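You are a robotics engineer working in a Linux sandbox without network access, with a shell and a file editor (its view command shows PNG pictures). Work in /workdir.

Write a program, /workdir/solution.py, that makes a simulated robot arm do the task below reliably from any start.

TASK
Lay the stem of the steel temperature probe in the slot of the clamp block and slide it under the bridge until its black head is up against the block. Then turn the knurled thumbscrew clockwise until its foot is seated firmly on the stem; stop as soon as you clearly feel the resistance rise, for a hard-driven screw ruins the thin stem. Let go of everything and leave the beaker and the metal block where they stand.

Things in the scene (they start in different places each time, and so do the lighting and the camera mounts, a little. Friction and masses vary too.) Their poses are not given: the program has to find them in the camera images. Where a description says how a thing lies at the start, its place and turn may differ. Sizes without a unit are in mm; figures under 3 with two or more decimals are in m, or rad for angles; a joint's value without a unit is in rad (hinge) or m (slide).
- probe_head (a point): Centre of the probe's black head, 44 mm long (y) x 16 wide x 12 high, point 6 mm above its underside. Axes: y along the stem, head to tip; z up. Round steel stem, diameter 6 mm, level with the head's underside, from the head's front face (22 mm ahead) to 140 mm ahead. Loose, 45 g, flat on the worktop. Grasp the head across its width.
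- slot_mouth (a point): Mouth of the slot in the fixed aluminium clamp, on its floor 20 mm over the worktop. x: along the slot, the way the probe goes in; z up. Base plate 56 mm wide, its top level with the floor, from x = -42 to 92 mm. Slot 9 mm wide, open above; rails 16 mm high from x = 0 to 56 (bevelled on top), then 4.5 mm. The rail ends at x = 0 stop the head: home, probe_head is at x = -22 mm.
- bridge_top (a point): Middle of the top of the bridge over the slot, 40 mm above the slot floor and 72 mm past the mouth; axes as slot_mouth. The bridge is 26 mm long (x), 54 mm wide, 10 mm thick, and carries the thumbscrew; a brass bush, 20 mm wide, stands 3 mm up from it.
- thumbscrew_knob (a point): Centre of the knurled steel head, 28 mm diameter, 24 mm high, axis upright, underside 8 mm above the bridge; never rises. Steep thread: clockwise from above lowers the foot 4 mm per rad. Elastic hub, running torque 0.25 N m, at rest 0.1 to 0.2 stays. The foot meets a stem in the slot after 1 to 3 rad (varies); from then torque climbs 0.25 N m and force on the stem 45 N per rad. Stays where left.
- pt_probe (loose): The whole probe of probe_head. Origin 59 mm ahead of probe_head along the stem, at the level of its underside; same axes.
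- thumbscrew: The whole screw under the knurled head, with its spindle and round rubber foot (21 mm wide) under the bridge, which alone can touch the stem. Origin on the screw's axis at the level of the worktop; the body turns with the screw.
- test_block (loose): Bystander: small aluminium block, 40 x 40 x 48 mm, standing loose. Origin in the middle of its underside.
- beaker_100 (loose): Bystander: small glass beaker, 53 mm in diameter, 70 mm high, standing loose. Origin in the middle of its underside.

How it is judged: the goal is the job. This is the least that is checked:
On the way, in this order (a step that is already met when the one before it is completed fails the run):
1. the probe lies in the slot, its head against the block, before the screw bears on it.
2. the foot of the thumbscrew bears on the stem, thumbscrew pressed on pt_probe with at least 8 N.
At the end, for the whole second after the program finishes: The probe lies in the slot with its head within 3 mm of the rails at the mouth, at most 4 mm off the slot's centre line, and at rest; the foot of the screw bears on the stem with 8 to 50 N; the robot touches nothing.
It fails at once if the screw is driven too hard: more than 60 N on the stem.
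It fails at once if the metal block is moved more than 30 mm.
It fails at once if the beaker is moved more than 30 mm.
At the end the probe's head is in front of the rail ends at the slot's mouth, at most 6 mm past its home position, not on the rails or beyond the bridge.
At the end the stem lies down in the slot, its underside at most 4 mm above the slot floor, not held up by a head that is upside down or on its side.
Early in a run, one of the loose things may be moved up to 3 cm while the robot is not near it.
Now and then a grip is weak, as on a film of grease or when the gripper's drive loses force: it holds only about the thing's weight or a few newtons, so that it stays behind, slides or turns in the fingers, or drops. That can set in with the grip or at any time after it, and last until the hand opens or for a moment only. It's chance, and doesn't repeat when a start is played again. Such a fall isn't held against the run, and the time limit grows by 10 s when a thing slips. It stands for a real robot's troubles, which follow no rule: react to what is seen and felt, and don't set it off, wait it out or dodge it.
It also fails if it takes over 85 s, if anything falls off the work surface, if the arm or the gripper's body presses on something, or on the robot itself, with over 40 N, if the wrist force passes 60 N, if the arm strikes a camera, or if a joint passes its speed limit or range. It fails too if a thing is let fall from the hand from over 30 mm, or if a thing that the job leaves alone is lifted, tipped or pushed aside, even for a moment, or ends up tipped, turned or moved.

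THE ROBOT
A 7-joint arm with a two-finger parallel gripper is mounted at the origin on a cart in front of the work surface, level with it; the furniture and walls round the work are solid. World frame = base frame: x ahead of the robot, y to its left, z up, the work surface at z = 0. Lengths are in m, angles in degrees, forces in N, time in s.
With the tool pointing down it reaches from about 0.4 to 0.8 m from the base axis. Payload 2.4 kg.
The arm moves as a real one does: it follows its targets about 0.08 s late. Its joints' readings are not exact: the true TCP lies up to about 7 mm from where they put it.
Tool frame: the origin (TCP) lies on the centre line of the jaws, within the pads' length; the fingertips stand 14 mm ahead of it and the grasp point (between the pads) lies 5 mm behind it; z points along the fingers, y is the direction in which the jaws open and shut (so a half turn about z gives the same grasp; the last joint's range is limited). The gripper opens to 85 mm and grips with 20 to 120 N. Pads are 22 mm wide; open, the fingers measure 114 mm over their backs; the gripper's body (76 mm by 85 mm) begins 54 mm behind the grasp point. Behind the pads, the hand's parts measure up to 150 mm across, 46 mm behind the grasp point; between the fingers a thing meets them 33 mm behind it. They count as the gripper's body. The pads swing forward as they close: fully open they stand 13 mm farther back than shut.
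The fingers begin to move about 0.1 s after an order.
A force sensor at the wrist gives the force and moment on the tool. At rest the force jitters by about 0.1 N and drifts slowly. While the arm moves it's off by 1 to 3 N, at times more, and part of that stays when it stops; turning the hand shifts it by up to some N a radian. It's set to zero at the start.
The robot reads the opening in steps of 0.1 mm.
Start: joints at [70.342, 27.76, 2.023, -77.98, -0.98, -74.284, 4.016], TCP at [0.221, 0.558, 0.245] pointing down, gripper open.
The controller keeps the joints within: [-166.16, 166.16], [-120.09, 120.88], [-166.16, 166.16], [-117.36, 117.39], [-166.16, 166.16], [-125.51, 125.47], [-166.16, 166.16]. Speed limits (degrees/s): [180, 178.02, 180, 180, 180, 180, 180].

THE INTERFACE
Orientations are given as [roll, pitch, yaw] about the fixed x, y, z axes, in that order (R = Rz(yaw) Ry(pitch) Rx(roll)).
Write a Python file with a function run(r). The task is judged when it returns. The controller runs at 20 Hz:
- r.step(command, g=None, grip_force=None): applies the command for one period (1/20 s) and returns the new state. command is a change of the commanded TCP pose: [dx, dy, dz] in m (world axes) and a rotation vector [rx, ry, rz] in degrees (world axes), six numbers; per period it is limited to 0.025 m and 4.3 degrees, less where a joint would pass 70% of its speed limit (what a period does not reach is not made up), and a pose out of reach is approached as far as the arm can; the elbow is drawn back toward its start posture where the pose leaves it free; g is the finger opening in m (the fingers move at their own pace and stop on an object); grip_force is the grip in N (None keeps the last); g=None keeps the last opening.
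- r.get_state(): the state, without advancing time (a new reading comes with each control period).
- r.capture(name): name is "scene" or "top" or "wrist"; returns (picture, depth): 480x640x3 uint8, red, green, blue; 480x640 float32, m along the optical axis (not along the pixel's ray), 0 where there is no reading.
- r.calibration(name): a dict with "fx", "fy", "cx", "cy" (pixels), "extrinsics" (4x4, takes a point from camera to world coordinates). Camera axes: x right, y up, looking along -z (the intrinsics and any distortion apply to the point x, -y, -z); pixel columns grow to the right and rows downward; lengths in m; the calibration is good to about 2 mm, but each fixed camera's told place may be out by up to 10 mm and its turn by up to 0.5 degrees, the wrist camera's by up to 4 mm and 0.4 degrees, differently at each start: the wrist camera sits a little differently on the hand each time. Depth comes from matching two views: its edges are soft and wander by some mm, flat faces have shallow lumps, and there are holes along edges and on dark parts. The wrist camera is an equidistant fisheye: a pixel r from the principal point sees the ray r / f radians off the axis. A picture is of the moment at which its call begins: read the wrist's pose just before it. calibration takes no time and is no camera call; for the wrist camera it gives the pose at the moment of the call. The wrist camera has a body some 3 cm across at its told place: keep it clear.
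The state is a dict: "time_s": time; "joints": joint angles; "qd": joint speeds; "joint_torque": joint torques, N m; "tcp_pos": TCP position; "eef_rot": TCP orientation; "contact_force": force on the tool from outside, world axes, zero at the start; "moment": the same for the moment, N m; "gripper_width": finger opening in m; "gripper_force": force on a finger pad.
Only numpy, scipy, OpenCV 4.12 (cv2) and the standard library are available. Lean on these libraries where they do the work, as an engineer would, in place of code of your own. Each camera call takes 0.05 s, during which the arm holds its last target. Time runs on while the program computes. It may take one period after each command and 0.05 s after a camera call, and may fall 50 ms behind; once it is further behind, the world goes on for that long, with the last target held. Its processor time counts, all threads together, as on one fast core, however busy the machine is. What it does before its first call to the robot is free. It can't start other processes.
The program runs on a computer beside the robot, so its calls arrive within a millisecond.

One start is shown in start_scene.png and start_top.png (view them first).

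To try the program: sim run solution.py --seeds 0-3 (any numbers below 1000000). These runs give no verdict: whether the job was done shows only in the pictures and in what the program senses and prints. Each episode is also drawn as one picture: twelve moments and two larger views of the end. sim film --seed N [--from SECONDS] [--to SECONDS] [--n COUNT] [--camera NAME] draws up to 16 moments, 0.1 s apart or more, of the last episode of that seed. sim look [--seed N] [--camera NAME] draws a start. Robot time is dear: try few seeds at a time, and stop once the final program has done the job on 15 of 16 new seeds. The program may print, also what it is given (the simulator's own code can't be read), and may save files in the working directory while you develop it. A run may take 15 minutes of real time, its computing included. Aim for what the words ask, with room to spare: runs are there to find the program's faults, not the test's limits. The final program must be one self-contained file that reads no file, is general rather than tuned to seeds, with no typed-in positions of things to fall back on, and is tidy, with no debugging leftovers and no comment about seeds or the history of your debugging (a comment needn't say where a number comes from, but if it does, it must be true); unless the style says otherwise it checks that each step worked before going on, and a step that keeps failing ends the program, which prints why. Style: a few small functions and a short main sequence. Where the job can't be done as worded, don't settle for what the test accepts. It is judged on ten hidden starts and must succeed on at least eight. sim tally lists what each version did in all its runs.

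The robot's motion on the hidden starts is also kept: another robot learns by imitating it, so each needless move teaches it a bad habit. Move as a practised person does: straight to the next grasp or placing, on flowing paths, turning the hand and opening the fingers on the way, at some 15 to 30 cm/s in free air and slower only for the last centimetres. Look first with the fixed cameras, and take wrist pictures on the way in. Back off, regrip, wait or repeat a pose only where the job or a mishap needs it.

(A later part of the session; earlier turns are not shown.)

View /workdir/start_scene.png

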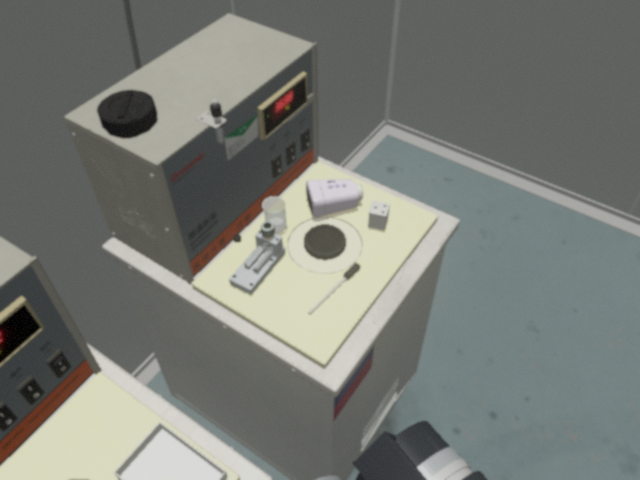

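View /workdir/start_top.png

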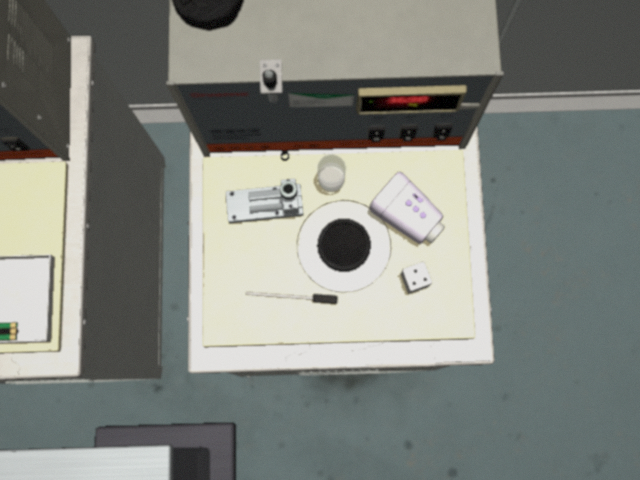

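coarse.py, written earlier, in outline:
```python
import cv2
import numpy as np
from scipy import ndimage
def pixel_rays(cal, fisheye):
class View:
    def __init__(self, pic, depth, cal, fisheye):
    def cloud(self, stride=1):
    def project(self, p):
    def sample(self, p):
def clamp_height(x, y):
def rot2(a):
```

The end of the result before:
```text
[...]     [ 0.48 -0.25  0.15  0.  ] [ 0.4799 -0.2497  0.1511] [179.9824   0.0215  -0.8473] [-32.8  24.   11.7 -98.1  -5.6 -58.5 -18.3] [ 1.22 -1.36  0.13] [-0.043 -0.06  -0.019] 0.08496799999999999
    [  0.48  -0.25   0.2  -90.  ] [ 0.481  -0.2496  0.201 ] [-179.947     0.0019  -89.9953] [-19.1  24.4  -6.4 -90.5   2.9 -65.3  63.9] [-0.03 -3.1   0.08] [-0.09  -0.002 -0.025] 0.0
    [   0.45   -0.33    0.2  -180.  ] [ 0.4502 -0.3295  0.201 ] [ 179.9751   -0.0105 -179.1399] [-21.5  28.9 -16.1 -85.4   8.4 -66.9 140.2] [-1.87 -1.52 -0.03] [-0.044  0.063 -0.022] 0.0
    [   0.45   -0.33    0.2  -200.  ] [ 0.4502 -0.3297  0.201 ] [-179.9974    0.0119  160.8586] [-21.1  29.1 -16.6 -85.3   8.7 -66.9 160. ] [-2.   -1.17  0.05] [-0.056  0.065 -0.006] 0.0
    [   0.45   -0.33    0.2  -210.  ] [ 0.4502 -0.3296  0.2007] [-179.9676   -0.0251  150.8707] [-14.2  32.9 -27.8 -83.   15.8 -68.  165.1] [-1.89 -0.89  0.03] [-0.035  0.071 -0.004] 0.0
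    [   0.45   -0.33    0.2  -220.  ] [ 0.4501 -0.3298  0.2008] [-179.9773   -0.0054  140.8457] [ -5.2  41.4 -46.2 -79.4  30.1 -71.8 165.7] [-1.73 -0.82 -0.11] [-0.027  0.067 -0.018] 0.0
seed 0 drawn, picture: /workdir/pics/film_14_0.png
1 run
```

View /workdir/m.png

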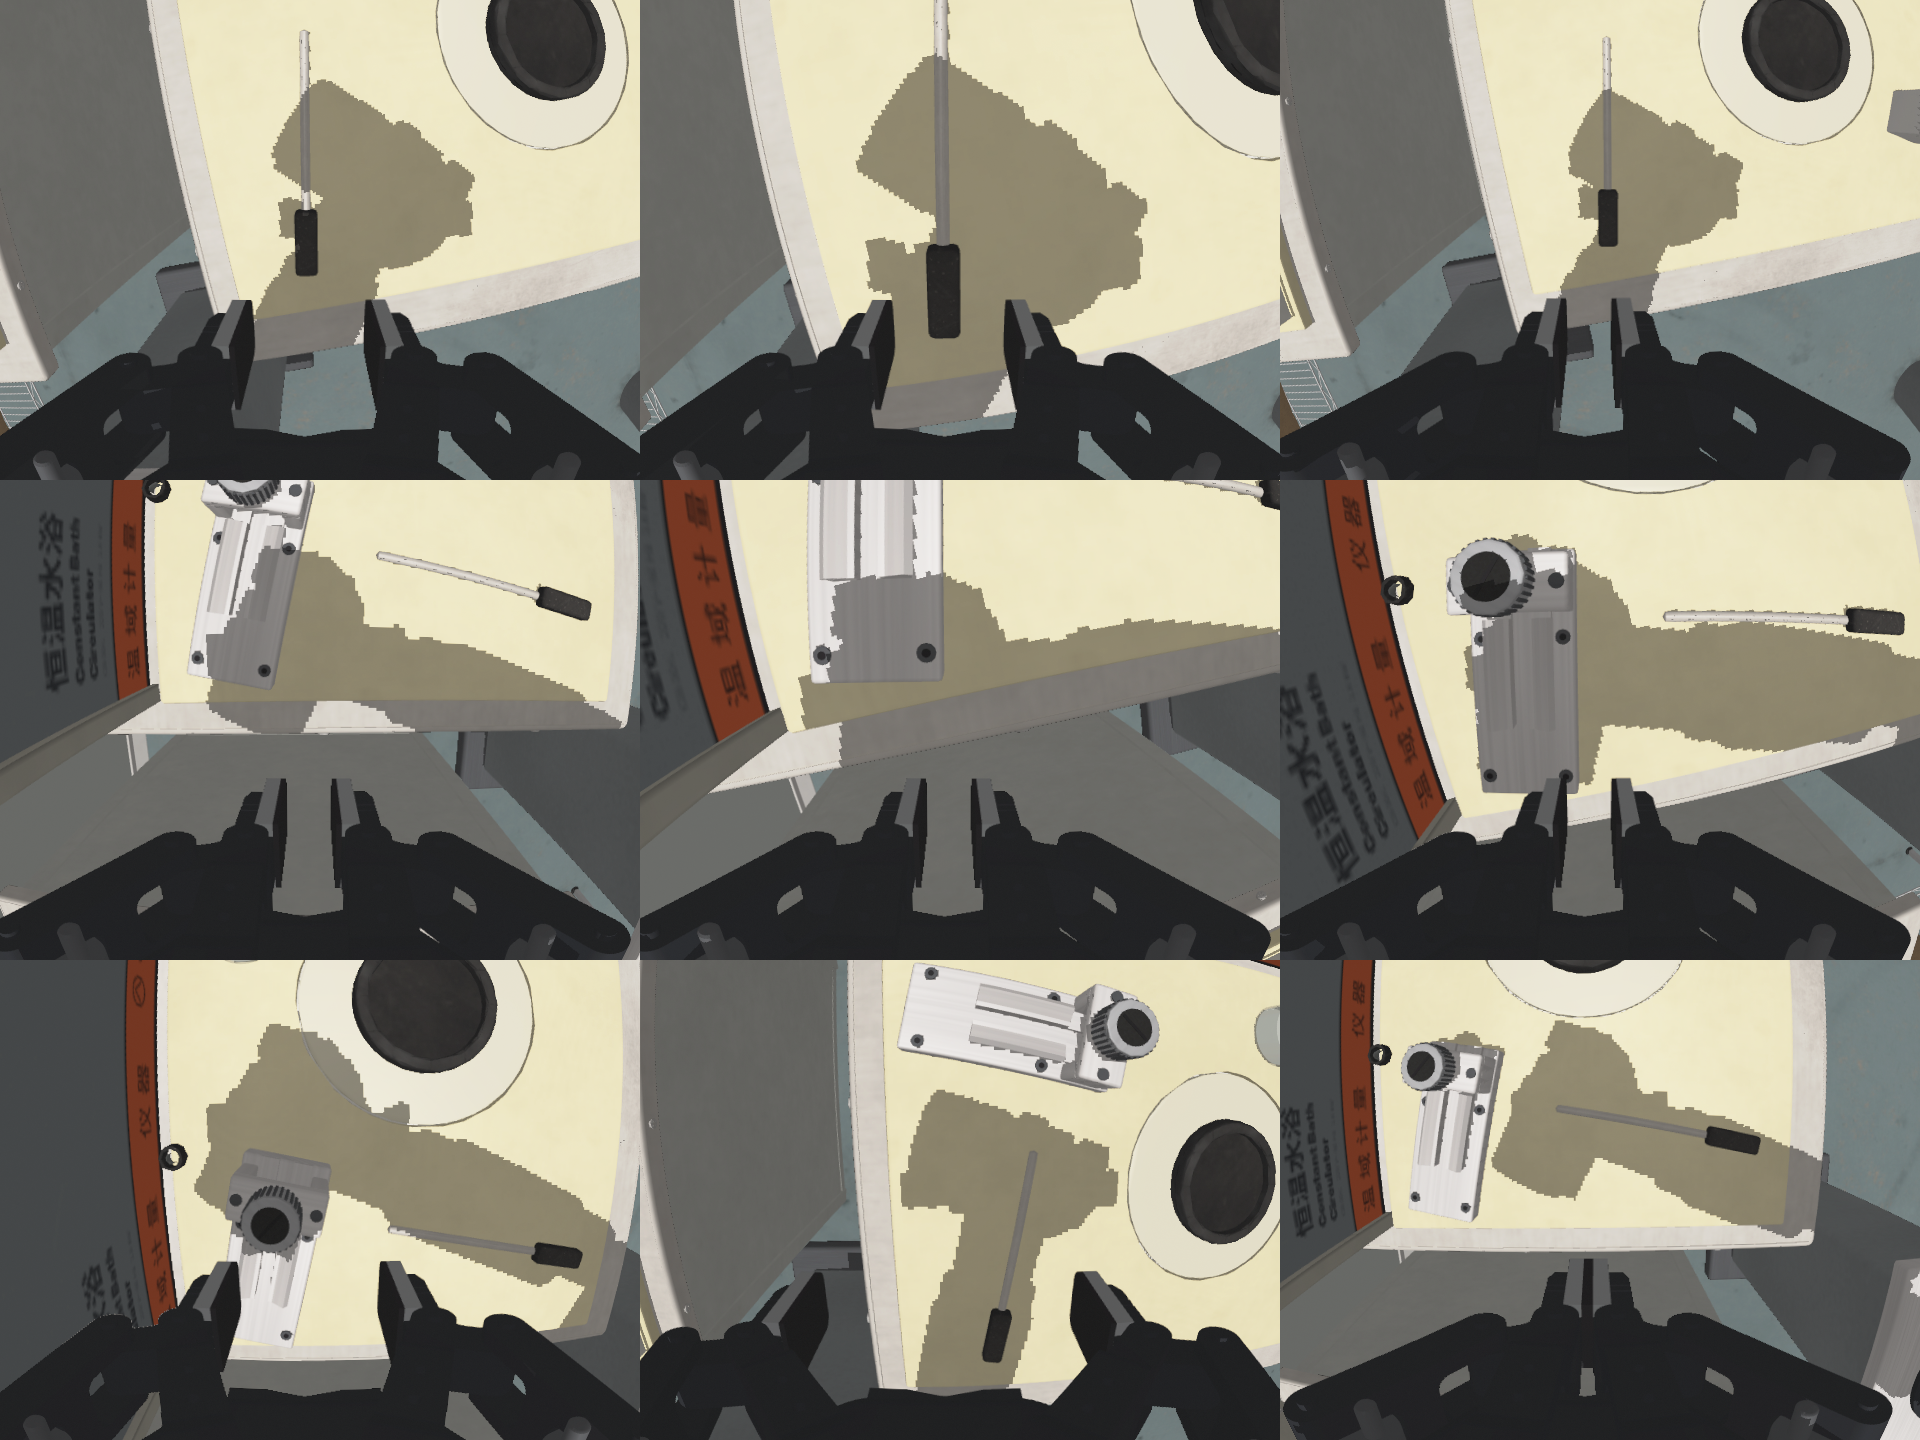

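```bash
cd /workdir; cat > v3.py <<'E'
import pickle,cv2,numpy as np
from coarse import *
np.set_printoptions(precision=4,suppress=True,linewidth=200)
o=pickle.load(open('e/exp1.pkl','rb'))
T=[];T2=[]
for k in (3,4,5,6,7,8):
    (im,d),c,s=o[k];V=View(im,d,c,True);p=V.cloud()
    H=np.full((600,500),-1.);i=((.72-p[:,0])/.0004).astype(int);j=((-.17-p[:,1])/.0004).astype(int)
    ok=(i>=0)&(i<600)&(j>=0)&(j<500)
    np.maximum.at(H,(i[ok],j[ok]),p[ok,2])
    H=cv2.dilate(H,np.ones((2,2)))
    h=cv2.applyColorMap(np.clip((H+.01)/.12*255,0,255).astype('u1'),cv2.COLORMAP_TURBO);h[H==-1]=0
    T.append(h)
    t=p[(abs(p[:,2])<.006)&(p[:,0]<.64)&(p[:,1]<-.24)&(p[:,0]>.35)]
    A=np.c_[t[:,:2]-t[:,:2].mean(0),np.ones(len(t))];cf=np.linalg.lstsq(A,t[:,2],rcond=None)[0];print(k,'plane',cf,np.std(A@cf-t[:,2]))
    w=p[(p[:,2]>.04)&(p[:,0]>.645)]
    print([ (round(y,3),np.percentile(w[abs(w[:,1]-y)<.002,0],20).round(4)) for y in np.r_[np.arange(-.2,-.24,-.005),-.26,-.3,-.35].tolist() if (abs(w[:,1]-y)<.002).sum()>10])
    h=cv2.applyColorMap(np.clip(((pixel_rays(c,True)*d[...,None])@V.pose[2,:3]+V.pose[2,3]+.01)/.07*255,0,255).astype('u1'),cv2.COLORMAP_TURBO);h[d==0]=0
    T2.append(h)
cv2.imwrite('m.png',np.vstack([np.hstack(T[i:i+3]) for i in (0,3)]))
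cv2.imwrite('m2.png',np.vstack([np.hstack(T2[i:i+3]) for i in (0,3)]))
from scipy.spatial.transform import Rotation as R
for k in (0,3,6,8):
    (im,d),c,s=o[k];p=View(im,d,c,True).cloud();q=(p-s['tcp_pos'])@R.from_euler('xyz',s['eef_rot'],degrees=True).as_matrix()
    q=q[(abs(q[:,0])<.04)&(q[:,2]<.03)&(abs(q[:,1])<.075)]
    print(s['gripper_width'],[(round(z,2),np.percentile(q[abs(q[:,2]-z)<.005,1],[1,99]).round(3)) for z in np.arange(-.1,.011,.01).tolist() if (abs(q[:,2]-z)<.005).sum()>20])
E
python3 v3.py
```

View /workdir/m.png

View /workdir/m2.png

```text
3 plane [ 0.0034  0.0127 -0.0018] 0.0012742926247218274
[(-0.2, np.float64(0.6646)), (-0.205, np.float64(0.6585)), (-0.21, np.float64(0.6583)), (-0.215, np.float64(0.6588)), (-0.22, np.float64(0.6644)), (-0.225, np.float64(0.6643)), (-0.23, np.float64(0.6644)), (-0.235, np.float64(0.6643)), (-0.26, np.float64(0.6646)), (-0.3, np.float64(0.6651))]
4 plane [ 0.0015  0.0021 -0.0013] 0.001073222800760215
[(-0.2, np.float64(0.6675)), (-0.205, np.float64(0.6585)), (-0.21, np.float64(0.6583)), (-0.215, np.float64(0.6587)), (-0.22, np.float64(0.6642)), (-0.225, np.float64(0.6645)), (-0.23, np.float64(0.6647)), (-0.235, np.float64(0.6647)), (-0.26, np.float64(0.6648)), (-0.3, np.float64(0.6653))]
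5 plane [ 0.0046  0.0125 -0.0014] 0.0011611081415303112
[(-0.215, np.float64(0.6601)), (-0.22, np.float64(0.6653)), (-0.225, np.float64(0.6652)), (-0.23, np.float64(0.6653)), (-0.235, np.float64(0.6648)), (-0.26, np.float64(0.665)), (-0.3, np.float64(0.6654)), (-0.35, np.float64(0.6662))]
6 plane [ 0.0042  0.0047 -0.0013] 0.0021452826079506712
[(-0.2, np.float64(0.6612)), (-0.205, np.float64(0.659)), (-0.21, np.float64(0.6581)), (-0.215, np.float64(0.659)), (-0.22, np.float64(0.6571)), (-0.225, np.float64(0.655)), (-0.23, np.float64(0.6505)), (-0.26, np.float64(0.6649)), (-0.3, np.float64(0.6648)), (-0.35, np.float64(0.6652))]
7 plane [-0.0038  0.0089 -0.0015] 0.002155894776342617
[]
8 plane [ 0.0047  0.0145 -0.0016] 0.001214374462103911
[(-0.2, np.float64(0.6652)), (-0.205, np.float64(0.6594)), (-0.21, np.float64(0.6586)), (-0.215, np.float64(0.6596)), (-0.22, np.float64(0.665)), (-0.225, np.float64(0.6649)), (-0.23, np.float64(0.6651)), (-0.235, np.float64(0.6651)), (-0.26, np.float64(0.6654)), (-0.3, np.float64(0.6656)), (-0.35, np.float64(0.6663))]
0.04004 [(-0.09, array([-0.055,  0.064])), (-0.08, array([-0.059,  0.066])), (-0.07, array([-0.059,  0.063])), (-0.06, array([-0.056,  0.06 ])), (-0.05, array([-0.053,  0.057])), (-0.04, array([-0.053,  0.055])), (-0.03, array([-0.057,  0.062])), (-0.02, array([-0.056,  0.056])), (-0.01, array([-0.051,  0.048])), (-0.0, array([-0.055,  0.037])), (0.01, array([-0.065,  0.056]))]
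0.016016 [(-0.09, array([-0.056,  0.06 ])), (-0.08, array([-0.057,  0.064])), (-0.07, array([-0.057,  0.06 ])), (-0.06, array([-0.052,  0.055])), (-0.05, array([-0.048,  0.05 ])), (-0.04, array([-0.043,  0.045])), (-0.03, array([-0.051,  0.049])), (-0.02, array([-0.054,  0.052])), (-0.01, array([-0.059,  0.053])), (-0.0, array([-0.042,  0.056])), (0.01, array([-0.043,  0.055]))]
0.050024 [(-0.09, array([-0.055,  0.064])), (-0.08, array([-0.059,  0.066])), (-0.07, array([-0.06 ,  0.064])), (-0.06, array([-0.059,  0.062])), (-0.05, array([-0.056,  0.059])), (-0.04, array([-0.059,  0.06 ])), (-0.03, array([-0.066,  0.064])), (-0.02, array([-0.063,  0.058])), (-0.01, array([-0.053,  0.049])), (-0.0, array([-0.053,  0.055])), (0.01, array([-0.058,  0.055]))]
0.0 [(-0.08, array([-0.058,  0.06 ])), (-0.07, array([-0.055,  0.059])), (-0.06, array([-0.049,  0.053])), (-0.05, array([-0.044,  0.048])), (-0.04, array([-0.036,  0.039])), (-0.03, array([-0.041,  0.041])), (-0.02, array([-0.043,  0.045])), (-0.01, array([-0.047,  0.042])), (-0.0, array([-0.029,  0.032])), (0.01, array([-0.04 ,  0.047]))]
```

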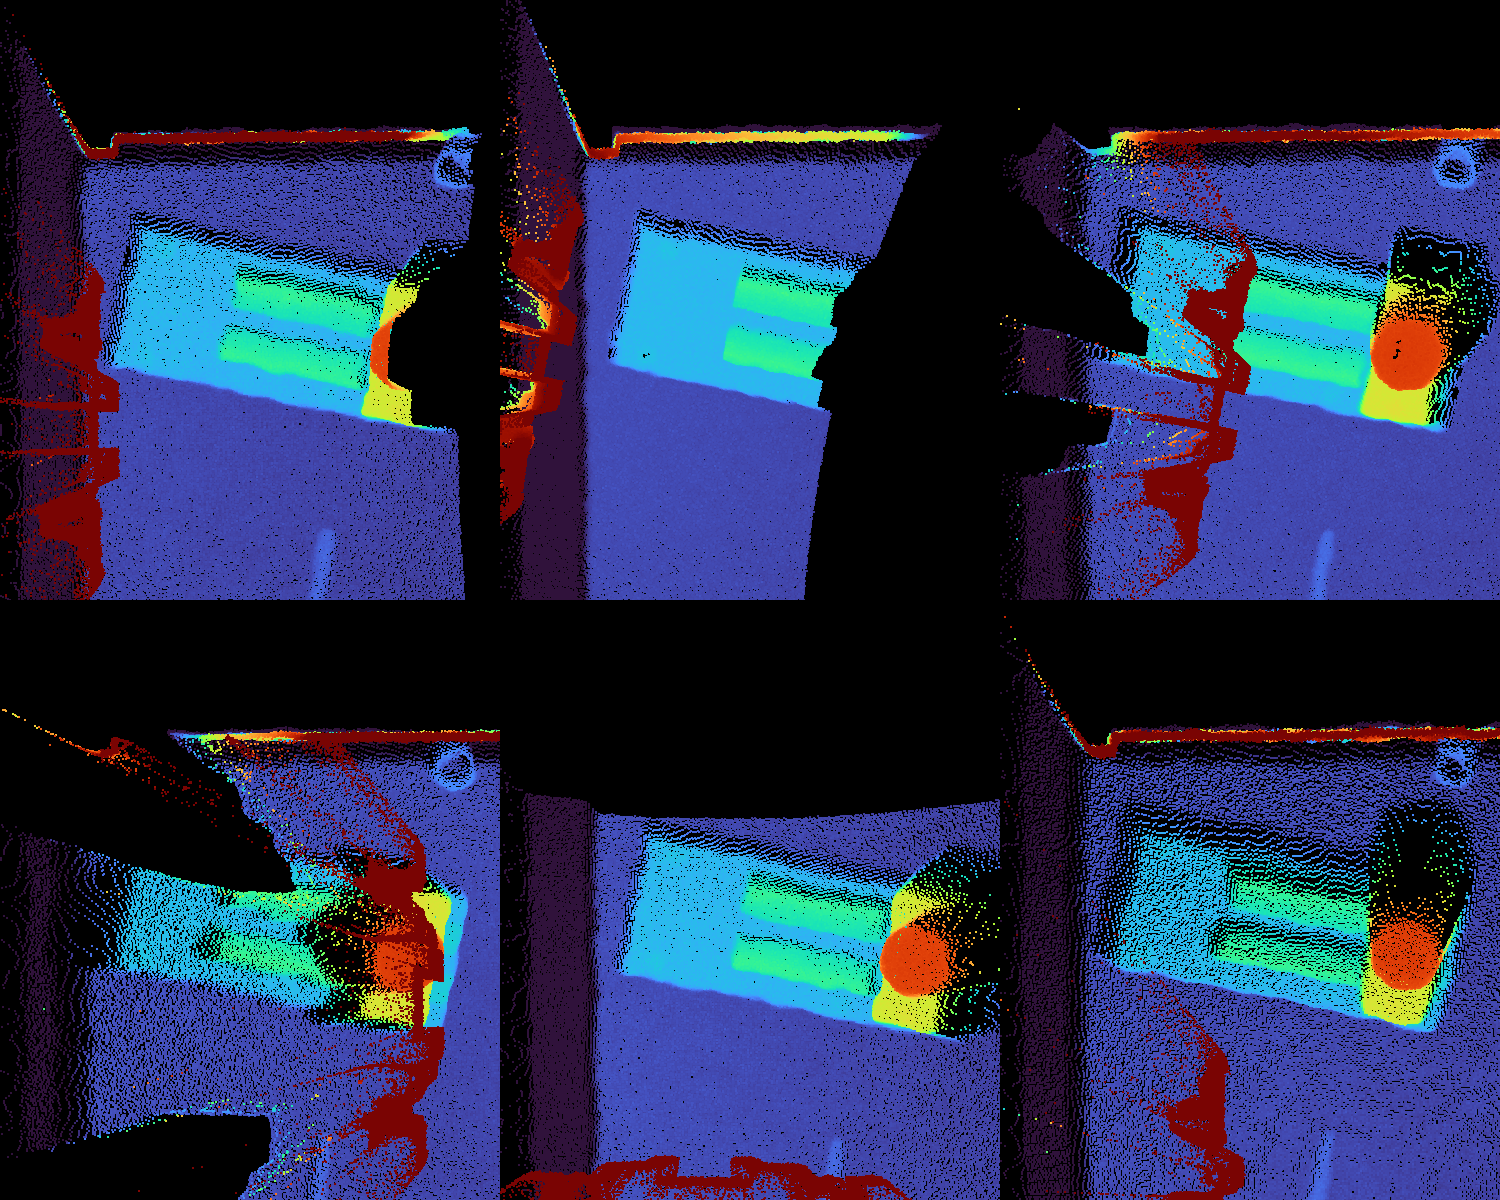

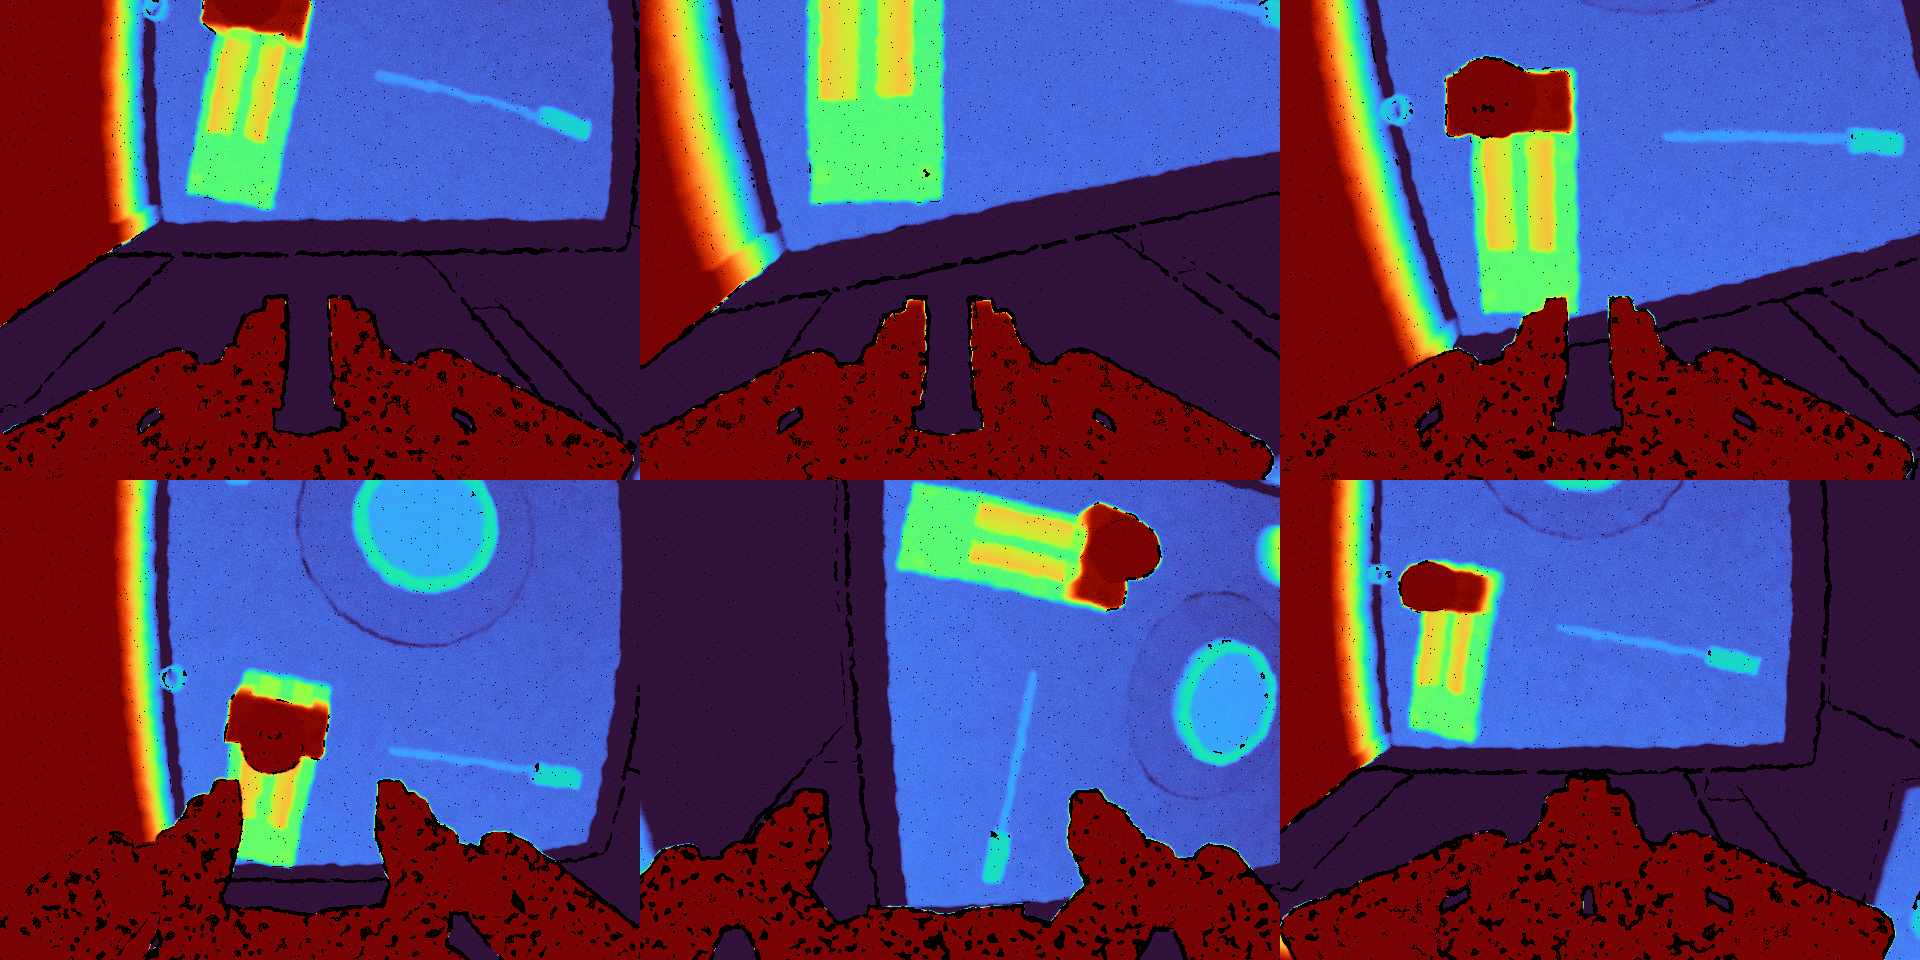

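```bash
cd /workdir; cat > v4.py <<'E'
import pickle,cv2,numpy as np,glob,os
from coarse import *
from scipy.spatial.transform import Rotation as R
np.set_printoptions(precision=2,suppress=True,linewidth=200)
T=[]
for f in sorted(glob.glob('d/g*.pkl'),key=os.path.getmtime):
    o=pickle.load(open(f,'rb'));(im,d),c=o['wrist'];s=o['s'];E=c['extrinsics']
    Rt=R.from_euler('xyz',s['eef_rot'],degrees=True).as_matrix()
    V=View(im,d,c,True);q=(V.cloud()-s['tcp_pos'])@Rt
    print(Rt.T@(E[:3,3]-s['tcp_pos'])*1e3,R.from_matrix(Rt.T@E[:3,:3]).as_euler('xyz',degrees=True),np.array([c[k] for k in('fx','fy','cx','cy')]))
    g=np.dstack(np.meshgrid(np.arange(-.06,.06,.00015),np.arange(.012,-.04,-.00015)))
    P=np.dstack([np.full(g.shape[:2],.011),g[...,0],g[...,1]])@Rt.T+s['tcp_pos']
    a=V.sample(P)[...,::-1].clip(0,150)*1.7
    a[80]=(0,0,255);a[:,400-283]=a[:,400+283]=(0,0,255)
    T.append(np.hstack([a[:,:250],a[:,-250:]]))
cv2.imwrite('m.png',np.vstack([np.hstack(T[i:i+3]) for i in (0,3,6,9)]))
o=pickle.load(open('e/exp1.pkl','rb'));T=[]
for k in (3,5,7):
    (im,d),c,s=o[k];V=View(im,d,c,True)
    g=np.dstack(np.meshgrid(np.arange(-.05,.1,.0001),np.arange(.03,-.03,-.0001)))@rot2(np.radians(-102)).T+[.596,-.2604]
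    T.append(V.sample(np.dstack([g,np.full(g.shape[:2],.0195)]))[...,::-1])
cv2.imwrite('m2.png',np.vstack(T))
E
python3 v4.py
```

View /workdir/m.png

View /workdir/m2.png

```text
[  65.      4.17 -129.14] [164.86  -0.01  89.99] [428.08 428.08 316.23 242.33]
[  65.      4.18 -129.14] [164.86  -0.01  89.99] [428.08 428.08 316.23 242.33]
[  65.      4.18 -129.14] [164.86  -0.01  89.99] [428.08 428.08 316.23 242.33]
[  65.      4.17 -129.13] [164.86  -0.01  89.99] [428.08 428.08 316.23 242.33]
[  65.      4.17 -129.14] [164.86  -0.01  89.99] [428.08 428.08 316.23 242.33]
[  65.      4.18 -129.14] [164.86  -0.01  89.99] [428.08 428.08 316.23 242.33]
[  65.      4.18 -129.13] [164.86  -0.01  89.99] [428.08 428.08 316.23 242.33]
[  65.      4.17 -129.13] [164.86  -0.01  89.99] [428.08 428.08 316.23 242.33]
[  65.      4.18 -129.13] [164.86  -0.01  89.99] [428.08 428.08 316.23 242.33]
[  65.      4.17 -129.14] [164.86  -0.01  89.99] [428.08 428.08 316.23 242.33]
[  65.      4.18 -129.14] [164.86  -0.01  89.99] [428.08 428.08 316.23 242.33]
[  65.      4.18 -129.14] [164.86  -0.01  89.99] [428.08 428.08 316.23 242.33]
[ WARN:0@0.783] global loadsave.cpp:1063 imwrite_ Unsupported depth image for selected encoder is fallbacked to CV_8U.
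```

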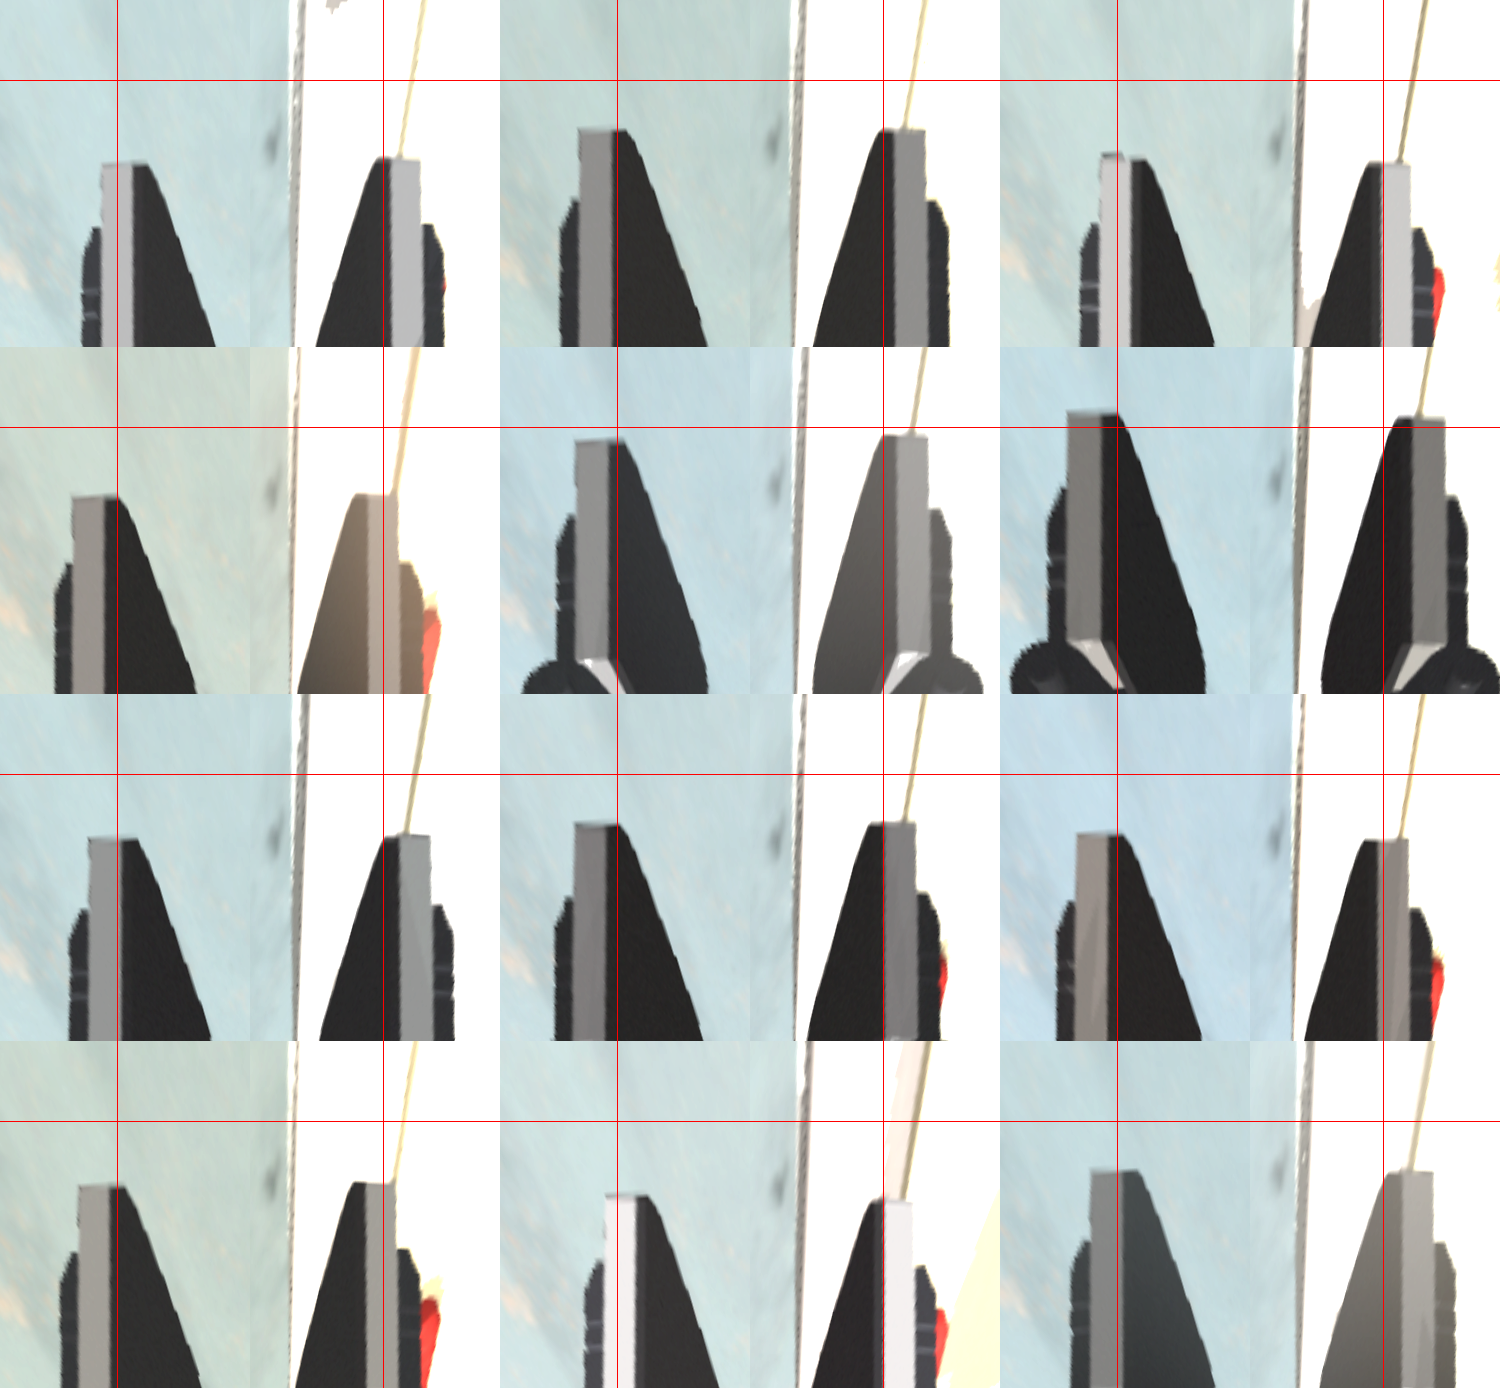

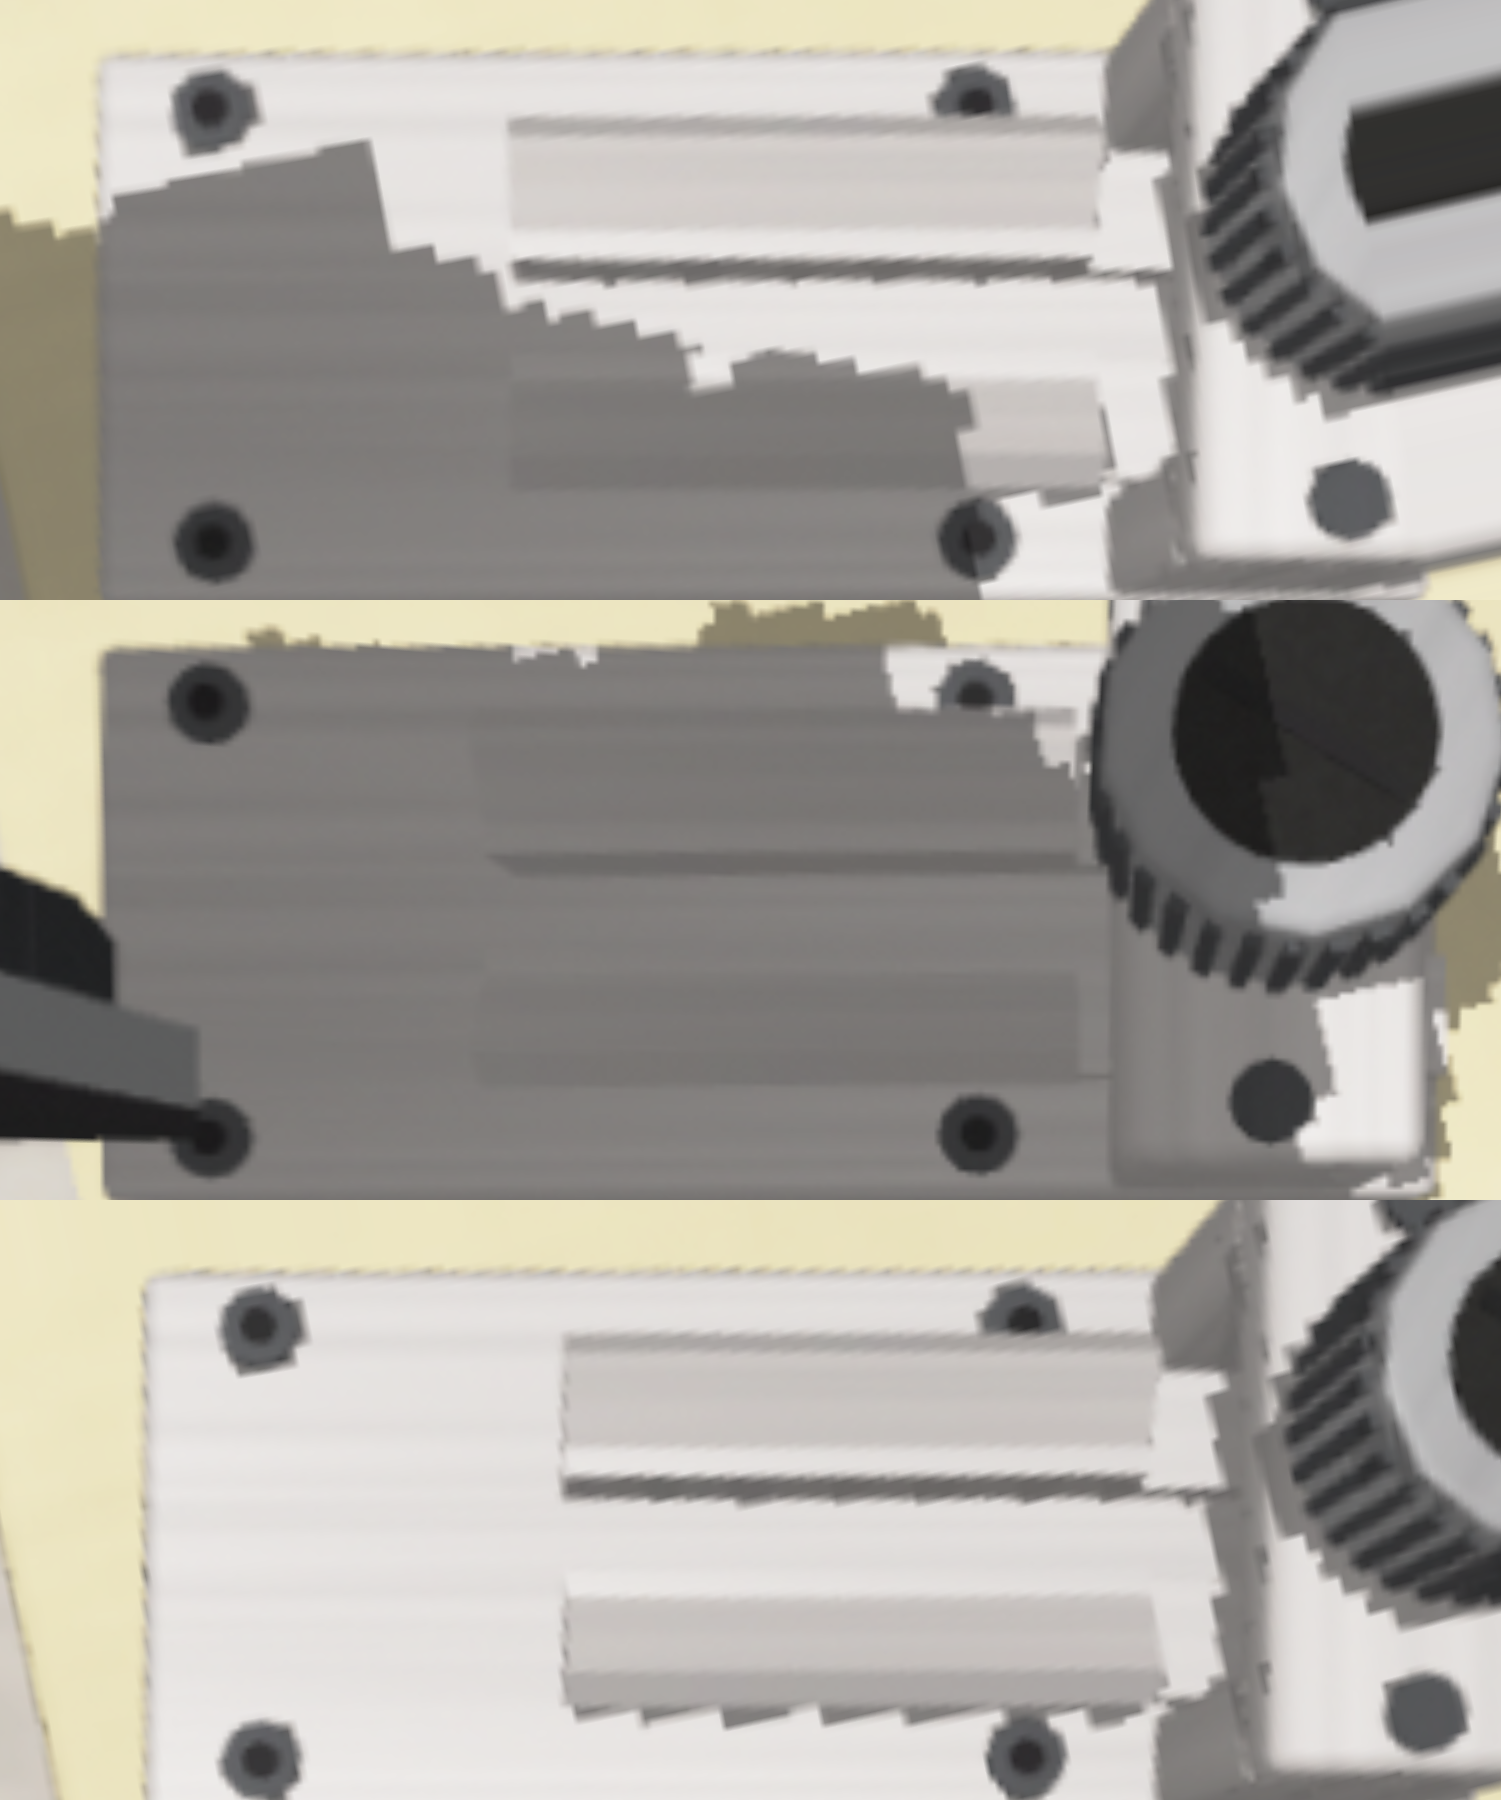

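```bash
cd /workdir; cat > v5.py <<'E'
import pickle,cv2,numpy as np,glob,os
from coarse import *
from scipy.spatial.transform import Rotation as R
np.set_printoptions(precision=2,suppress=True,linewidth=200)
def side(im,d,c,s):
    Rt=R.from_euler('xyz',s['eef_rot'],degrees=True).as_matrix()
    V=View(im,d,c,True);q=(V.cloud()-s['tcp_pos'])@Rt;col=im[d>0]
    A=np.full((450,1000,3),255,'u1')
    k=(abs(q[:,0])<.045)&(abs(q[:,1])<.074)&(q[:,2]>-.08)&(q[:,2]<.029);q=q[k];col=col[k]
    A[((q[:,2]+.08)*4000).astype(int),(q[:,1]*4000+300).astype(int)]=col
    k=abs(abs(q[:,1])-s['gripper_width']/2-.004)<.002
    A[((q[k,2]+.08)*4000).astype(int),(q[k,0]*4000+800).astype(int)]=(255,0,0)
    A[320]=A[376]=(0,0,255);A[:,800]=A[:,844]=A[:,300]=(0,0,255)
    return A
T=[]
for f in sorted(glob.glob('d/g*.pkl'),key=os.path.getmtime)[:6]:
    o=pickle.load(open(f,'rb'));T.append(side(*o['wrist'][0],o['wrist'][1],o['s']))
o=pickle.load(open('e/exp1.pkl','rb'))
for k in (3,8): T.append(side(*o[k][0],o[k][1],o[k][2]))
cv2.imwrite('m.png',np.vstack([np.hstack(T[i:i+2]) for i in (0,2,4,6)]))
E
python3 v5.py
```

View /workdir/m.png

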